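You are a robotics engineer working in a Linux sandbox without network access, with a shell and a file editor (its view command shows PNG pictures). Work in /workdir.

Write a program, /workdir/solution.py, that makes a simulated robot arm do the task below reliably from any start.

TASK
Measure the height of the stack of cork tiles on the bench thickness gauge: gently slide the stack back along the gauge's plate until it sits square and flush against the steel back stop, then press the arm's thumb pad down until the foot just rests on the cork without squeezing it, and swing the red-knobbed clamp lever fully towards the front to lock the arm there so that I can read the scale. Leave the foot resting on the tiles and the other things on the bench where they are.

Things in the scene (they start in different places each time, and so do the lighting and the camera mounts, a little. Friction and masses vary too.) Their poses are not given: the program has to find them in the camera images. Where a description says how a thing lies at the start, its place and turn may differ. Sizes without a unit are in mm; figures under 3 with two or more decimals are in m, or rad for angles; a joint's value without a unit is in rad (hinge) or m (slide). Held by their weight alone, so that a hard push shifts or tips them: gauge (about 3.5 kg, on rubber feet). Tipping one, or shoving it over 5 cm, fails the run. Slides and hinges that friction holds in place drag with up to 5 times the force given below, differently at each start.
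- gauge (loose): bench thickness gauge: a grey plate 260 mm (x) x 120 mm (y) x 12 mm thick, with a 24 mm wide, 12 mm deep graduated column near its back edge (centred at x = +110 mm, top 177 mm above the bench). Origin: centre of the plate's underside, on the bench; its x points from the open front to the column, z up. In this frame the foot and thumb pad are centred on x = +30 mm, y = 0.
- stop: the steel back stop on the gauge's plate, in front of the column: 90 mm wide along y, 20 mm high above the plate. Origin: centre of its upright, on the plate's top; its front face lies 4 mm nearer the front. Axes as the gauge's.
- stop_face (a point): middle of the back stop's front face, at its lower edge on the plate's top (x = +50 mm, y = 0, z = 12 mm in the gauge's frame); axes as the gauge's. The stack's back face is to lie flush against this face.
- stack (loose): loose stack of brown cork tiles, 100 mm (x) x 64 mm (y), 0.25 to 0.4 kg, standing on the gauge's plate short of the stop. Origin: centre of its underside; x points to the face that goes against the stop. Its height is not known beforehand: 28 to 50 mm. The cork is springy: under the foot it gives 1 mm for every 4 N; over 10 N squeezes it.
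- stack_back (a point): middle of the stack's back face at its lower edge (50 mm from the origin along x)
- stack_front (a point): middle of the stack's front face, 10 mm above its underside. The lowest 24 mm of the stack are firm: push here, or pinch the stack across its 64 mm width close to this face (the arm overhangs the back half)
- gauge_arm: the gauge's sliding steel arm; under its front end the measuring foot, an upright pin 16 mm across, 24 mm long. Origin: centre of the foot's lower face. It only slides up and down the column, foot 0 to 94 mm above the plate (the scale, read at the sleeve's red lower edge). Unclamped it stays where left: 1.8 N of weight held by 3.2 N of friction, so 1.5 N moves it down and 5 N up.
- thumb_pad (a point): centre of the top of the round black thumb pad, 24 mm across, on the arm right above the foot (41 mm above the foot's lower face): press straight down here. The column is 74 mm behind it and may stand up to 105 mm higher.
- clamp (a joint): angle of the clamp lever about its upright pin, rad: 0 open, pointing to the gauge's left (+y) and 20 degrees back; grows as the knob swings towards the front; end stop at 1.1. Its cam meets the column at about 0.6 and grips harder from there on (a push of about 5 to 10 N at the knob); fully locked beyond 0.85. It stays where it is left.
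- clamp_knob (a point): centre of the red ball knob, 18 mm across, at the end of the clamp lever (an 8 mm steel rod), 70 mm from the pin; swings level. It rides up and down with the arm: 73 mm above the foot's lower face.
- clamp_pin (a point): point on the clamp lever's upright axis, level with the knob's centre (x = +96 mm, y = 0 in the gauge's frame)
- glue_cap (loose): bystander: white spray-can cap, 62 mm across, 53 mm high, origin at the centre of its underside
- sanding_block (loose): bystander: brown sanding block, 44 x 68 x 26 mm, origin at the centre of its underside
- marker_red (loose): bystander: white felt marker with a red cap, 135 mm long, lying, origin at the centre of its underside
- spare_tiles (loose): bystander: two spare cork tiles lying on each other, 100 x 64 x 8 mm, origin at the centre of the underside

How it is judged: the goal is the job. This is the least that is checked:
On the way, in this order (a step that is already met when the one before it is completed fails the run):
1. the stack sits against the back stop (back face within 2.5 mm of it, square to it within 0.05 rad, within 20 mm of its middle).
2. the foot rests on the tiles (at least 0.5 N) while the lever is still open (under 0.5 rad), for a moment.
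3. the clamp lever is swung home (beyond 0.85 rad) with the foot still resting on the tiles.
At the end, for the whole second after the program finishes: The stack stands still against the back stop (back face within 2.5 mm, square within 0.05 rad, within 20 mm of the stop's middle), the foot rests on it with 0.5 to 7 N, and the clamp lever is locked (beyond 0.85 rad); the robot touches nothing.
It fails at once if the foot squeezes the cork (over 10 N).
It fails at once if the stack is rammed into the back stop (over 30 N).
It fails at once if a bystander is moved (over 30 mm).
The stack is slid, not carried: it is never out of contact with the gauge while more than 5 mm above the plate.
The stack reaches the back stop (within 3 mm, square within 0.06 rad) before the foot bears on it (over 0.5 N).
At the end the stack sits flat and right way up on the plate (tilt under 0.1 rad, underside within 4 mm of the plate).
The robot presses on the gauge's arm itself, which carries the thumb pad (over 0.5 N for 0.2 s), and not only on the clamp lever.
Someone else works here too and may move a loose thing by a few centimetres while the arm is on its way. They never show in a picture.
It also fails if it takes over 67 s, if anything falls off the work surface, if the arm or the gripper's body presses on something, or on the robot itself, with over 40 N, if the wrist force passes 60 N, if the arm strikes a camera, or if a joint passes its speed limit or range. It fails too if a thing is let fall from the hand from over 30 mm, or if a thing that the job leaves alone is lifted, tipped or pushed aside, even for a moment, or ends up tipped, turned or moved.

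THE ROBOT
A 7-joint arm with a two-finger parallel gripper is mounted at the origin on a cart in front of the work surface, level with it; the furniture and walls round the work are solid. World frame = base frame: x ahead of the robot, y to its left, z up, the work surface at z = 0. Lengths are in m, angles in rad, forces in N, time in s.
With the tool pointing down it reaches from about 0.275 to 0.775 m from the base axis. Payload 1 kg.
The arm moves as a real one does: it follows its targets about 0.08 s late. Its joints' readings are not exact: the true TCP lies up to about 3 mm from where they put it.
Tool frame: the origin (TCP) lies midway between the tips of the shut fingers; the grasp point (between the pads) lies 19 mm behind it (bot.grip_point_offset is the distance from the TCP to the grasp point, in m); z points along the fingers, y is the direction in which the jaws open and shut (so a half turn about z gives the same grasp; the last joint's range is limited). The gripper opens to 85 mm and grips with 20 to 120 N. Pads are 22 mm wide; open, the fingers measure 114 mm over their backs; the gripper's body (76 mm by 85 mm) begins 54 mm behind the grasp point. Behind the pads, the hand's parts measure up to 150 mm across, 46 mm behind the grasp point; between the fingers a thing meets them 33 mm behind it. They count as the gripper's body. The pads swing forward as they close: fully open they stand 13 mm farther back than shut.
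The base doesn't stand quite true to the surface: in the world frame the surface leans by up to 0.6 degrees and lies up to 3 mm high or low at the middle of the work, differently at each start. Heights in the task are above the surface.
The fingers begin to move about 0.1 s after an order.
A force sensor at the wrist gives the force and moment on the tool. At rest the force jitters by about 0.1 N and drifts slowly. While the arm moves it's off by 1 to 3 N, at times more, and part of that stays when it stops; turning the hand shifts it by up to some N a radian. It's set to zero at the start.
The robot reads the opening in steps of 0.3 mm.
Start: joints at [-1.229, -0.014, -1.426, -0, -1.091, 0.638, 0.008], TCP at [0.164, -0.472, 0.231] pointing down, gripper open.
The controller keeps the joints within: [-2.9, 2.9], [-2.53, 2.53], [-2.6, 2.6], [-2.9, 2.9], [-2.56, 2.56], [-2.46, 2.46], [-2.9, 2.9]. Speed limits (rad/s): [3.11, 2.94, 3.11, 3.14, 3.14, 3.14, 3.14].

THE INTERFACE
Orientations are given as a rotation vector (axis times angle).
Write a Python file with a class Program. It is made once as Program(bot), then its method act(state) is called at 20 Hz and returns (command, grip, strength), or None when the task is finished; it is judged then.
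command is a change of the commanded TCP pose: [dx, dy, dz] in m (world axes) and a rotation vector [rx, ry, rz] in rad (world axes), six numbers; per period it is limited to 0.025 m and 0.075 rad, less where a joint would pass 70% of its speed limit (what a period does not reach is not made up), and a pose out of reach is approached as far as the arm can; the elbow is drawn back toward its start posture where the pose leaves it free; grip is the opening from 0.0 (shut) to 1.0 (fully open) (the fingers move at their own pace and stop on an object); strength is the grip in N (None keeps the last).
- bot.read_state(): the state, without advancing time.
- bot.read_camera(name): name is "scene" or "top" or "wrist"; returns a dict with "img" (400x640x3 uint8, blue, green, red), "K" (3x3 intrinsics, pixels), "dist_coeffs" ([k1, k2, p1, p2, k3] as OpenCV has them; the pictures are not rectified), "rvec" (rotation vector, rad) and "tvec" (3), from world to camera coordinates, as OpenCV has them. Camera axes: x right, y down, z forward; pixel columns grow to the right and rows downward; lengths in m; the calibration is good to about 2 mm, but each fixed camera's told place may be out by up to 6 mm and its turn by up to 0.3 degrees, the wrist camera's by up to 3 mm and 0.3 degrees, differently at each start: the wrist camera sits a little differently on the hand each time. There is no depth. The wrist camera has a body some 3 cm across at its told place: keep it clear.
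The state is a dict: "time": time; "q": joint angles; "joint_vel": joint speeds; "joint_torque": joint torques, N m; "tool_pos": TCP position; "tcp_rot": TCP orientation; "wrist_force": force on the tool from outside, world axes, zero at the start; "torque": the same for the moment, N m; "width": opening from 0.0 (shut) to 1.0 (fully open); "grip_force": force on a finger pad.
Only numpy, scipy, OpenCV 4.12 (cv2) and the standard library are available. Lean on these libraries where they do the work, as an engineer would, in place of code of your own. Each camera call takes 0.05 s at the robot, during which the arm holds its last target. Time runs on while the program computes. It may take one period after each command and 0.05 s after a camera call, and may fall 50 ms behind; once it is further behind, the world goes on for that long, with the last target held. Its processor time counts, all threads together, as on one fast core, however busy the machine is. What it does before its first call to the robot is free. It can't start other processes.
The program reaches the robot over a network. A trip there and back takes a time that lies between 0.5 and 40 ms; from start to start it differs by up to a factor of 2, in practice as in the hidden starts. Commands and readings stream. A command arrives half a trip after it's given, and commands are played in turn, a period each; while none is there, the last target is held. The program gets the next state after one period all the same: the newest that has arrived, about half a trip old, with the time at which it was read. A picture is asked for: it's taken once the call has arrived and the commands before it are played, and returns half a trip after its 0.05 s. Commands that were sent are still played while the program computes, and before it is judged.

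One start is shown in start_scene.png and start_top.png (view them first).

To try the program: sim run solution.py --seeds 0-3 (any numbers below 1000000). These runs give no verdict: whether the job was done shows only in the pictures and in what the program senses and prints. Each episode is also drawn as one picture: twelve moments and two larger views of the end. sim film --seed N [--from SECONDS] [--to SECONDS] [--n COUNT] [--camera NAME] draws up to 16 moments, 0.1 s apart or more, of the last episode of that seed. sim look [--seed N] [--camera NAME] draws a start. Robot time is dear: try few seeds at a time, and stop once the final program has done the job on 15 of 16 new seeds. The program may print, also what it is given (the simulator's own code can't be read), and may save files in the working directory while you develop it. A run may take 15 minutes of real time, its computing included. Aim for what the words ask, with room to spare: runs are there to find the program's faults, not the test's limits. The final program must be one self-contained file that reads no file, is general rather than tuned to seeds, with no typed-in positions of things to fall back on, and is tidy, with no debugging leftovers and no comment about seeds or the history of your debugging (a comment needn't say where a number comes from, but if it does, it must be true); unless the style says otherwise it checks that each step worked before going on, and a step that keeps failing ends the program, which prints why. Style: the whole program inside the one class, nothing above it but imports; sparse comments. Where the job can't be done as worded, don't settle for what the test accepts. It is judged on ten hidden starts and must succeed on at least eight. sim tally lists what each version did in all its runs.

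View /workdir/start_scene.png

View /workdir/start_top.png

```bash
cd /workdir; ls -la; sim --help; sim run --help; sim look --help; sim film --help; nproc; python3 -V
```

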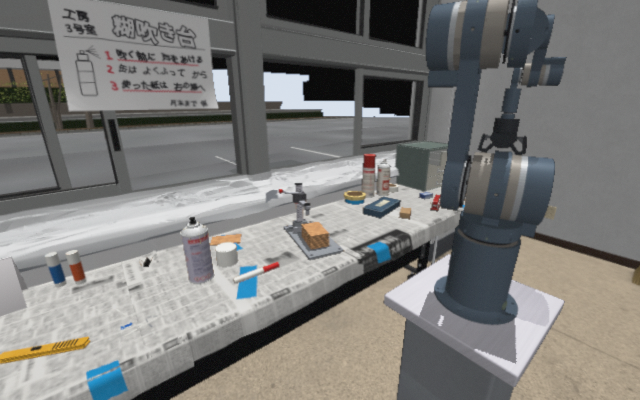

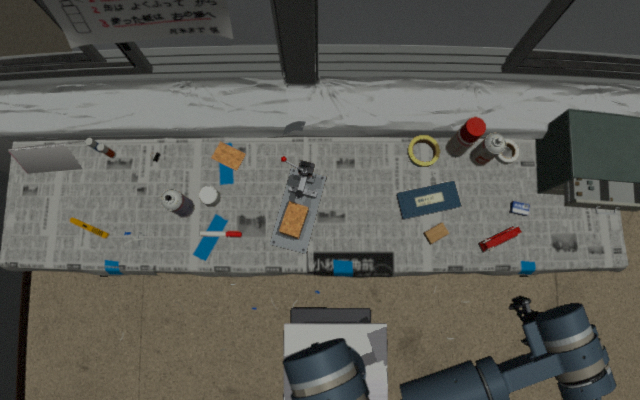

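```text
total 772
drwxr-xr-x  3 agent agent   4096 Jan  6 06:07 .
drwxr-xr-x 23 root  root    4096 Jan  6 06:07 ..
drwxr-xr-x  2 agent agent   4096 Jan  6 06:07 pics
-rw-r--r--  1 agent agent 375334 Jan  1  1970 start_scene.png
-rw-r--r--  1 agent agent 400175 Jan  1  1970 start_top.png
usage: sim [-h] {run,look,film,tally} ...

positional arguments:
  {run,look,film,tally}

options:
  -h, --help            show this help message and exit
usage: sim run [-h] [--seeds SEEDS] [--film] program

positional arguments:
  program

options:
  -h, --help     show this help message and exit
  --seeds SEEDS
  --film
usage: sim look [-h] [--seed SEED] [--camera CAMERA]

options:
  -h, --help       show this help message and exit
  --seed SEED
  --camera CAMERA
usage: sim film [-h] [--seed SEED] [--from START] [--to STOP] [--n N]
                [--camera CAMERA]

options:
  -h, --help       show this help message and exit
  --seed SEED
  --from START
  --to STOP
  --n N
  --camera CAMERA
4
Python 3.13.15
```

```bash
cd /workdir; for s in 0 1 2 3 4 5 6 7; do sim look --seed $s --camera top; done; sim look --seed 0 --camera wrist; ls pics; python3 -c "import cv2,scipy,numpy;print(cv2.__version__,scipy.__version__,numpy.__version__)"; python3 -c "import matplotlib"
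```

```text
picture: /workdir/pics/look_1.png
picture: /workdir/pics/look_2.png
picture: /workdir/pics/look_3.png
picture: /workdir/pics/look_4.png
picture: /workdir/pics/look_5.png
picture: /workdir/pics/look_6.png
picture: /workdir/pics/look_7.png
picture: /workdir/pics/look_8.png
picture: /workdir/pics/look_9.png
look_1.png
look_2.png
look_3.png
look_4.png
look_5.png
look_6.png
look_7.png
look_8.png
look_9.png
4.12.0 1.16.1 2.3.5
Traceback (most recent call last):
  File "<string>", line 1, in <module>
    import matplotlib
ModuleNotFoundError: No module named 'matplotlib'
```

```bash
cd /workdir; python3 -c "
import cv2,numpy as np
ims=[cv2.imread(f'pics/look_{i}.png') for i in range(1,9)]
print(ims[0].shape)
c=[cv2.resize(i[110:300,170:460],None,fx=1.7,fy=1.7,interpolation=cv2.INTER_CUBIC) for i in ims]
cv2.imwrite('m.png',np.vstack([np.hstack(c[:3]),np.hstack(c[3:6]),np.hstack(c[6:]+[c[0]*0])]))"
```

View /workdir/m.png

View /workdir/pics/look_9.png

```text
(400, 640, 3)
```

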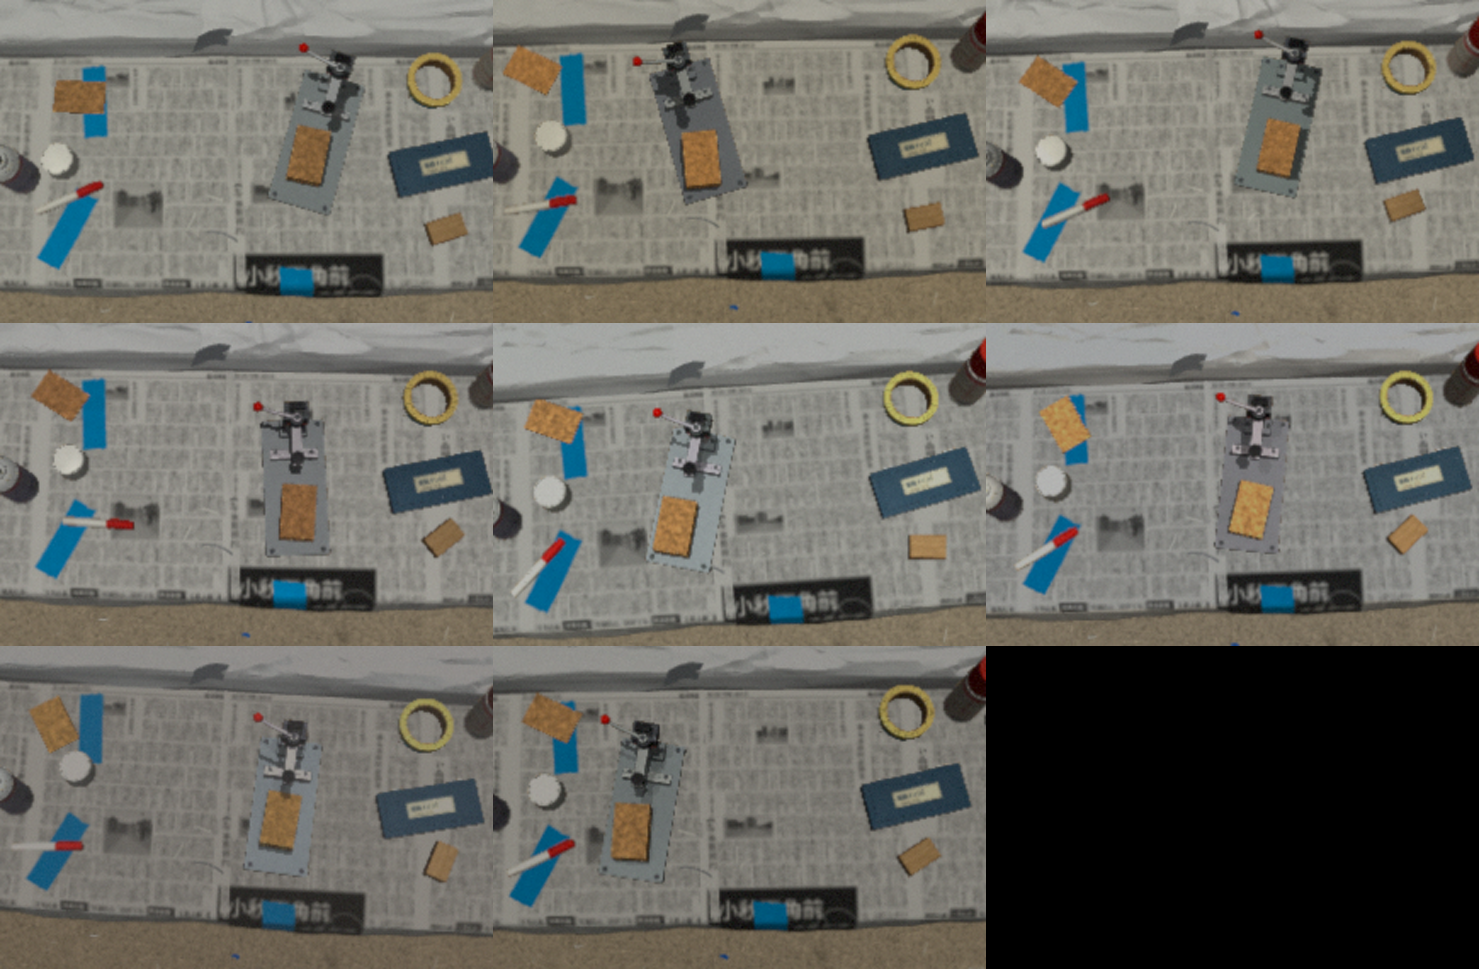

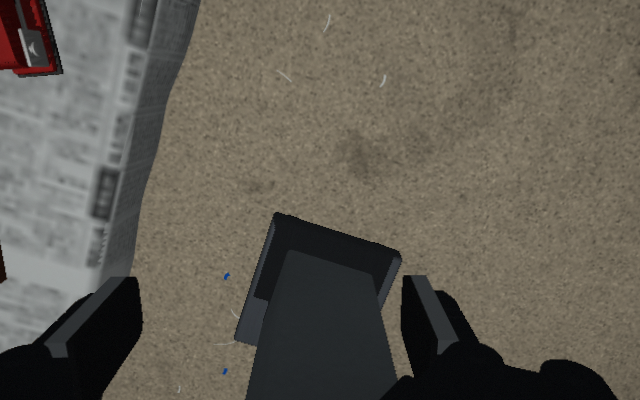

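```bash
cd /workdir; mkdir -p d; cat > probe0.py <<'E'
import numpy as np, cv2, pickle
from scipy.spatial.transform import Rotation as R
class Program:
    def __init__(s,bot):
        np.set_printoptions(precision=4,suppress=True)
        st=bot.read_state(); print(st); print(bot.grip_point_offset, [a for a in dir(bot) if a[0]!='_'])
        Rt=R.from_rotvec(st['tcp_rot']).as_matrix(); print(Rt)
        out={}
        for n in ['scene','top','wrist']:
            c=bot.read_camera(n); out[n]=c
            Rc=R.from_rotvec(np.ravel(c['rvec'])).as_matrix(); p=-Rc.T@np.ravel(c['tvec'])
            print(n,c.keys(),c['K'],c['dist_coeffs'],p,Rc.T,sep='\n')
        print('in tool',Rt.T@(p-st['tool_pos']),Rt.T@Rc.T,sep='\n')
        pickle.dump(out,open('d/p0.pkl','wb'))
    def act(s,st): return None
E
sim run probe0.py --seeds 0
```

```text
seed 0: ran (1.51 s)
  peaks (forces smoothed over 0.04 s; joint_speed as a share of its limit): {'wrist_N': 0.02, 'joint_speed': 0.0}
  printed:
    {'time': 0.0, 'q': array([-1.2294, -0.0138, -1.4268,  0.0001, -1.0915,  0.6384,  0.0076]), 'joint_vel': array([-0.002 , -0.0008, -0.0015,  0.0001,  0.0009,  0.0033,  0.0004]), 'joint_torque': array([ -0.074 , -35.4447,  28.9704,  -1.0668,   1.9601,  -0.0055,
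             0.0071]), 'tool_pos': array([ 0.1637, -0.4721,  0.2307]), 'tcp_rot': array([-2.559 ,  1.8211,  0.0016]), 'wrist_force': array([0., 0., 0.]), 'torque': array([-0.0025, -0.0016, -0.0037]), 'grip_force': 0.0, 'width': 1.0004683840749413}
    0.0187 ['MotionError', 'grip_point_offset', 'read_camera', 'read_state']
    [[ 0.3276 -0.9448 -0.0004]
     [-0.9448 -0.3276  0.0012]
     [-0.0013 -0.     -1.    ]]
    scene
    dict_keys(['img', 'K', 'dist_coeffs', 'rvec', 'tvec'])
    [[286.6698   0.     321.0166]
     [  0.     286.6698 198.3846]
     [  0.       0.       1.    ]]
    [-0.0214  0.      0.      0.      0.    ]
    [-0.1976  0.6361  0.4627]
    [[-0.6576 -0.2388  0.7146]
     [-0.7528  0.2462 -0.6105]
     [-0.0301 -0.9394 -0.3416]]
    top
    dict_keys(['img', 'K', 'dist_coeffs', 'rvec', 'tvec'])
    [[449.08     0.     316.3895]
     [  0.     449.08   196.3324]
     [  0.       0.       1.    ]]
    [-0.1246  0.      0.      0.      0.    ]
    [0.264  0.0551 1.4103]
    [[-0.0041 -0.9764  0.2161]
     [-1.      0.005   0.0034]
     [-0.0044 -0.2161 -0.9764]]
    wrist
    dict_keys(['img', 'K', 'dist_coeffs', 'rvec', 'tvec'])
    [[437.1898   0.     321.7381]
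     [  0.     437.1898 194.3953]
     [  0.       0.       1.    ]]
    [0.035 0.    0.    0.    0.   ]
    [ 0.1717 -0.5467  0.373 ]
    [[-0.9449 -0.3131 -0.095 ]
     [-0.3272  0.9049  0.2723]
     [ 0.0007  0.2884 -0.9575]]
    in tool
    [ 0.073   0.0169 -0.1424]
    [[-0.0004 -0.9579 -0.2872]
     [ 1.     -0.0006  0.0006]
     [-0.0007 -0.2872  0.9579]]
1 run
```

```bash
cd /workdir; cat > t0.py <<'E'
import cv2,numpy as np
out=[]
for i in range(1,9):
    im=cv2.imread(f'pics/look_{i}.png')
    h=cv2.cvtColor(im,cv2.COLOR_BGR2HSV)
    H,S,V=[h[...,k].astype(int) for k in range(3)]
    cork=((H>=8)&(H<=22)&(S>110)&(V>50)).astype(np.uint8)
    red=(((H<=5)|(H>=172))&(S>140)&(V>50)).astype(np.uint8)
    print(i)
    for nm,m in(('cork',cork),('red',red)):
        n,l,s,c=cv2.connectedComponentsWithStats(m)
        for k in range(1,n):
            if s[k,4]>(60 if nm=='cork' else 6) and 150<c[k,0]<480: print('  ',nm,s[k],np.median(h[l==k],axis=0))
im=cv2.imread('pics/look_5.png')
cv2.imwrite('m.png',cv2.resize(im[140:270,240:340],None,fx=7,fy=7,interpolation=cv2.INTER_CUBIC))
E
python3 t0.py
```

View /workdir/m.png

```text
1
   cork [411 141  30  31 204] [ 21.  134.  140.5]
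   cork [201 158  31  18 513] [ 16. 142. 130.]
   cork [339 184  25  35 640] [ 16. 141. 129.]
   cork [421 236  23  18 264] [ 17. 122. 130.]
   red [463 123  25  25 448] [  2. 207. 123.]
   red [346 135   5   6  23] [  1. 216. 137.]
   red [215 217  16   9  74] [  1.  206.5 136. ]
2
   cork [401 130  32  32 310] [ 22. 141. 155.]
   cork [176 137  34  29 535] [ 15. 155. 151.]
   cork [281 187  23  34 681] [ 16. 155. 150.]
   cork [412 229  23  17 277] [ 17. 129. 127.]
   red [458 112  21  21 315] [  3. 211. 125.]
   red [252 143   6   6  22] [  2. 227. 141.]
   red [203 225  16   7  79] [  2. 211. 132.]
3
   cork [403 134  31  31 324] [ 22.  137.  151.5]
   cork [190 143  33  30 503] [ 15. 151. 146.]
   cork [330 180  25  34 618] [ 15. 151. 144.]
   cork [405 222  23  18 257] [ 17. 126. 130.]
   red [454 115  25  25 402] [  2. 210. 124.]
   red [328 128   5   5  21] [  2. 200. 124.]
   red [227 224  16  10  75] [  1. 213. 138.]
4
   cork [189 138  32  29 496] [ 14. 142. 132.]
   cork [407 138  32  31 320] [ 22.  131.  148.5]
   cork [335 205  21  33 631] [ 14. 142. 131.]
   cork [419 226  23  21 251] [ 16. 119. 130.]
   red [461 122  24  24 348] [  2. 205. 124.]
   red [319 157   5   5  19] [  1. 221. 133.]
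   red [233 225  16   6  77] [  1. 206. 135.]
5
   cork [189 155  33  25 527] [ 16. 146. 162.]
   cork [264 212  26  35 680] [ 16. 145. 163.]
   cork [415 235  21  14 275] [ 17. 122. 163.]
   red [455 118  21  25 331] [  2. 207. 157.]
   red [264 160   5   5  21] [  1. 221. 169.]
   red [199 237  13  14  78] [  1.  212.5 165.5]
6
   cork [202 153  29  33 505] [ 17. 142. 178.]
   cork [313 203  26  34 610] [ 17.  141.5 178. ]
   cork [407 223  22  22 262] [ 16. 127. 159.]
   red [457 119  20  20 295] [  2. 209. 154.]
   red [305 151   6   5  22] [  1. 215. 162.]
   red [210 231  14  10  68] [  1.  210.5 161.5]
7
   cork [188 140  28  33 513] [ 17. 135. 135.]
   cork [323 195  24  34 581] [ 17. 133. 134.]
   cork [421 226  18  22 158] [ 17. 113. 135.]
   red [463 126  20  19 292] [  2. 176. 133.]
   red [319 149   5   5  17] [  1. 185. 143.]
   red [203 225  15   5  73] [  1. 184. 139.]
8
   cork [401 135  25  22  71] [ 21. 132. 104.]
   cork [188 138  34  28 539] [ 16. 142. 133.]
   cork [240 203  23  33 686] [ 16. 143. 133.]
   cork [409 223  24  21 265] [ 17. 123. 127.]
   red [456 115  20  19 298] [  2.  209.5 123. ]
   red [234 151   5   5  20] [  2. 234. 140.]
   red [203 224  15  10  76] [  1.  213.  128.5]
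   red [470 241   6   9  22] [  3.  208.5  71.5]
```

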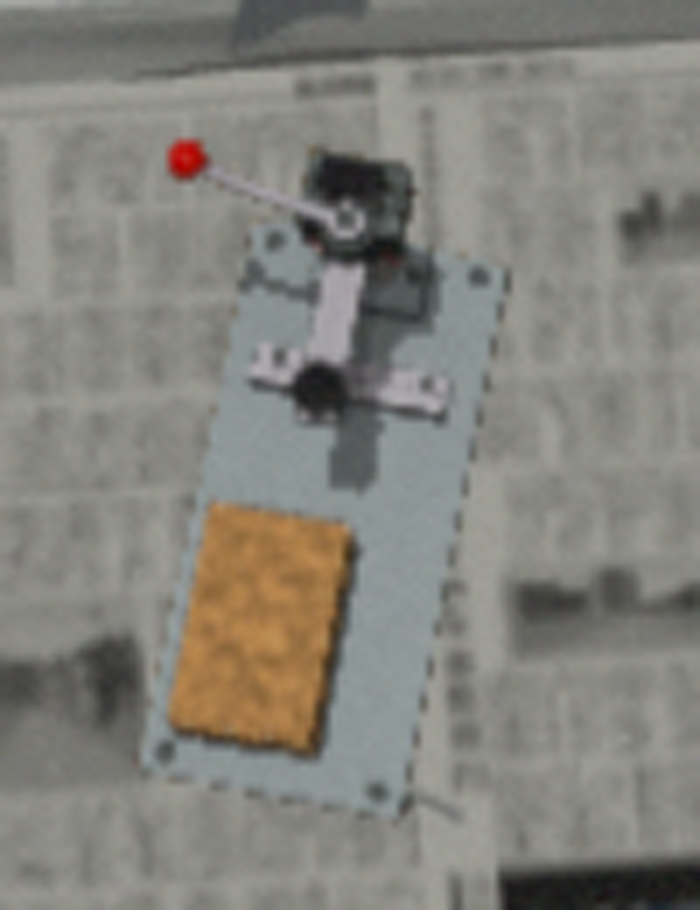

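```bash
cd /workdir; cat > probe1.py <<'E'
import numpy as np, cv2, pickle, os
from scipy.spatial.transform import Rotation as R
class Program:
    def __init__(s,bot):
        np.set_printoptions(precision=4,suppress=True)
        s.bot=bot; s.st=bot.read_state(); s.p=s.st['tool_pos'].copy(); s.r=R.from_rotvec(s.st['tcp_rot']); s.grip=1.
        s.log=[]; s.pics=[]; s.g=s.run()
    def act(s,st):
        s.st=st; s.log.append((st,s.p.copy(),s.r.as_rotvec()))
        c=next(s.g,None)
        if c is None:
            n=len([f for f in os.listdir('d') if f.startswith('p1_')])
            pickle.dump((s.pics,s.log),open(f'd/p1_{os.getpid()}_{int(s.tag)}.pkl','wb')); print('tag',int(s.tag)); return None
        return c,s.grip,20
    def cam(s,n):
        c=s.bot.read_camera(n); s.pics.append((n,c,s.st)); return c
    def back(s,c,uv,z):
        Rc=R.from_rotvec(np.ravel(c['rvec'])).as_matrix(); o=-Rc.T@np.ravel(c['tvec'])
        n=cv2.undistortPoints(np.array(uv,float).reshape(-1,1,2),c['K'],c['dist_coeffs']).reshape(-1,2)
        d=np.c_[n,np.ones(len(n))]@Rc
        return o+d*((z-o[2])/d[:,2:])
    def move(s,p,r,v=.25,w=.9):
        p0,r0=s.p.copy(),s.r; dr=(r*r0.inv()).as_rotvec()
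        n=int(max(np.linalg.norm(p-p0)/v,np.linalg.norm(dr)/w,.3)*1.5*20)+1
        a0=0
        for i in range(1,n+1):
            t=i/n; a=t*t*(3-2*t)
            s.p=p0+a*(p-p0); s.r=R.from_rotvec(a*dr)*r0
            yield np.r_[(a-a0)*(p-p0),(a-a0)*dr]; a0=a
        for i in range(8): yield np.zeros(6)
        print('at',s.st['time'],s.st['tool_pos']-s.p,(R.from_rotvec(s.st['tcp_rot'])*s.r.inv()).as_rotvec(),s.st['q'],s.st['wrist_force'])
    def ori(s,yaw,tilt):
        return R.from_euler('z',yaw)*R.from_euler('y',-tilt)*R.from_euler('x',np.pi)
    def run(s):
        c=s.cam('top'); s.cam('scene'); s.tag=c['img'].sum()%9973
        h=cv2.cvtColor(c['img'],cv2.COLOR_BGR2HSV); H,S,V=[h[...,k].astype(int) for k in range(3)]
        cork=((H>=8)&(H<=20)&(S>110)&(V>50)).astype(np.uint8)
        red=(((H<=5)|(H>=172))&(S>140)&(V>90)).astype(np.uint8)
        n,l,a,cc=cv2.connectedComponentsWithStats(cork); C=[s.back(c,cc[k],.05)[0] for k in range(1,n) if 400<a[k,4]<900]
        n,l,a,cc=cv2.connectedComponentsWithStats(red); K=[s.back(c,cc[k],.165)[0] for k in range(1,n) if 12<a[k,4]<35]
        st,kn=min(((a,b) for a in C for b in K),key=lambda ab:np.linalg.norm((ab[1]-ab[0])[:2]-[.18,.066]))
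        yaw=np.arctan2(*(kn-st)[1::-1])-np.arctan2(.066,.185)
        Rz=R.from_euler('z',yaw); o=kn-Rz.apply([.12,.066,0]); o[2]=0
        print(st,kn,yaw,o)
        G=lambda *p:o+Rz.apply(p)
        yield from s.move(np.r_[.3,-.3,.3],s.ori(-.6,0),.35)
        for p,t in [((0.02,.017,.25),0),((-.0,.017,.22),.3),((-.06,.017,.16),.6),((-.10,0,.12),.5),((-.11,0,.09),.3)]:
            yield from s.move(G(*p),s.ori(yaw,t))
            s.cam('wrist')
        s.grip=0
        for i in range(25): yield np.zeros(6)
        s.cam('wrist'); s.cam('scene')
E
sim run probe1.py --seeds 0-2; ls d pics
```

```text
seed 0: ran (11.17 s)
  peaks (forces smoothed over 0.04 s; joint_speed as a share of its limit): {'wrist_N': 1.94, 'joint_speed': 0.53}
  printed:
    [ 0.5492 -0.0479  0.05  ] [ 0.715  -0.0337  0.165 ] -0.25702891445226933 [ 0.5822 -0.067   0.    ]
    at 1.625 [0.0003 0.     0.0009] [-0.0018 -0.0019  0.001 ] [-0.776  -0.2297 -1.4651  0.0001 -1.2241  0.6795 -0.1769] [-4.9893 -0.4187  0.0437]
    at 4.425 [ 0.0003 -0.0001  0.0005] [-0.0001 -0.0012  0.0002] [-0.0855  0.3092 -1.0634  0.     -0.943   0.8247  0.1713] [-7.3113 -2.0796 -0.2704]
    at 5.45 [0.0008 0.0001 0.0016] [ 0.0002 -0.0027  0.0003] [-0.0325 -0.0559 -1.5367 -0.0669 -0.9601  0.4055  0.2283] [-6.8125 -2.3567 -2.0953]
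    at 6.4667 [0.0009 0.0004 0.002 ] [-0.0001 -0.002   0.0008] [ 0.1126 -0.5064 -2.1198 -0.2492 -0.9884 -0.0155  0.4509] [-5.9055 -2.5802 -3.817 ]
    at 7.4333 [-0.0007 -0.0013 -0.0004] [-0.001   0.0005 -0.0016] [ 0.0559 -0.5377 -2.183  -0.1755 -1.0343 -0.0098  0.3695] [-5.8213 -2.5581 -3.1409]
    at 8.4 [0.0003 0.0003 0.001 ] [-0.0003 -0.0013  0.0012] [-0.0067 -0.3307 -2.0345 -0.0804 -1.0165  0.1299  0.2715] [-6.8778 -2.4774 -1.7685]
    tag 8488
seed 1: ran (11.97 s)
  peaks (forces smoothed over 0.04 s; joint_speed as a share of its limit): {'wrist_N': 1.93, 'joint_speed': 0.53}
  printed:
    [0.5082 0.1181 0.05  ] [0.6595 0.2195 0.165 ] 0.24744251518226446 [0.5593 0.1261 0.    ]
    at 1.6333 [0.0003 0.     0.0009] [-0.0019 -0.002   0.0009] [-0.776  -0.2298 -1.4651  0.0001 -1.2241  0.6795 -0.1769] [ 1.9486  3.1853 -0.0057]
    at 5.2333 [ 0.0001 -0.0003  0.0005] [ 0.0003 -0.0011 -0.    ] [ 0.2571  0.2617 -1.1142  0.     -0.9666  0.798   0.0097] [1.3024 7.2099 0.2899]
    at 6.25 [ 0.0008 -0.      0.0016] [ 0.0012 -0.0025  0.0003] [ 0.2599 -0.1089 -1.582  -0.0032 -0.9813  0.3846  0.0124] [-0.2962  7.2008  1.4141]
    at 7.2667 [0.0007 0.0001 0.0017] [ 0.0004 -0.0015  0.0005] [ 0.27   -0.5919 -2.1631 -0.0152 -1.0203 -0.0512  0.0268] [-1.833   6.277   2.0529]
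    at 8.2417 [-0.0002 -0.0012 -0.0003] [-0.0002 -0.     -0.0016] [ 0.2024 -0.6081 -2.2189  0.0241 -1.064  -0.0326 -0.0506] [-0.9407  6.5777  2.1916]
    at 9.2083 [-0.      0.      0.0008] [ 0.0012 -0.0006  0.0001] [ 0.2135 -0.3878 -2.0742  0.0121 -1.0407  0.1139 -0.0371] [-0.0152  6.7089  1.6495]
    tag 8060
seed 2: ran (11.39 s)
  peaks (forces smoothed over 0.04 s; joint_speed as a share of its limit): {'wrist_N': 1.94, 'joint_speed': 0.54}
  printed:
    [ 0.5449 -0.0316  0.05  ] [0.7247 0.0025 0.165 ] -0.15560926409709633 [ 0.5959 -0.0442  0.    ]
    at 1.6333 [0.0003 0.     0.0009] [-0.0019 -0.002   0.001 ] [-0.776  -0.2298 -1.465   0.0001 -1.2241  0.6795 -0.1769] [ 0.1947  0.761  -0.1451]
    at 4.5833 [ 0.0003 -0.0001  0.0005] [ 0.     -0.0012  0.0002] [-0.0433  0.3423 -1.0276  0.0001 -0.9261  0.8444  0.1121] [0.11   2.0179 0.4564]
    at 5.6167 [ 0.0008 -0.0001  0.0017] [ 0.0004 -0.0028 -0.0001] [-0.0095 -0.0277 -1.5108 -0.0436 -0.9451  0.4137  0.149 ] [-0.6267  1.8567  0.4435]
    at 6.6417 [0.0008 0.0004 0.002 ] [-0.0001 -0.0019  0.0009] [ 0.0853 -0.4826 -2.0997 -0.1669 -0.9681 -0.0253  0.2978] [-1.0572  1.8988  0.5645]
    at 7.625 [-0.0007 -0.0012 -0.0005] [-0.0005  0.0007 -0.0017] [ 0.0261 -0.5073 -2.1606 -0.1047 -1.0112 -0.0127  0.2179] [-0.7828  2.1008  0.4783]
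    at 8.6 [0.0003 0.0001 0.0011] [-0.0003 -0.0016  0.0009] [-0.0092 -0.3002 -2.0104 -0.0476 -0.9979  0.1353  0.1592] [-0.2069  1.6539  0.2192]
    tag 8337
seed 0 drawn, picture: /workdir/pics/film_4_0.png
seed 1 drawn, picture: /workdir/pics/film_4_1.png
seed 2 drawn, picture: /workdir/pics/film_4_2.png
3 run
d:
p0.pkl
p1_1053_8488.pkl
p1_1055_8060.pkl
p1_1056_8337.pkl

pics:
film_4_0.png
film_4_1.png
film_4_2.png
look_1.png
look_2.png
look_3.png
look_4.png
look_5.png
look_6.png
look_7.png
look_8.png
look_9.png
```

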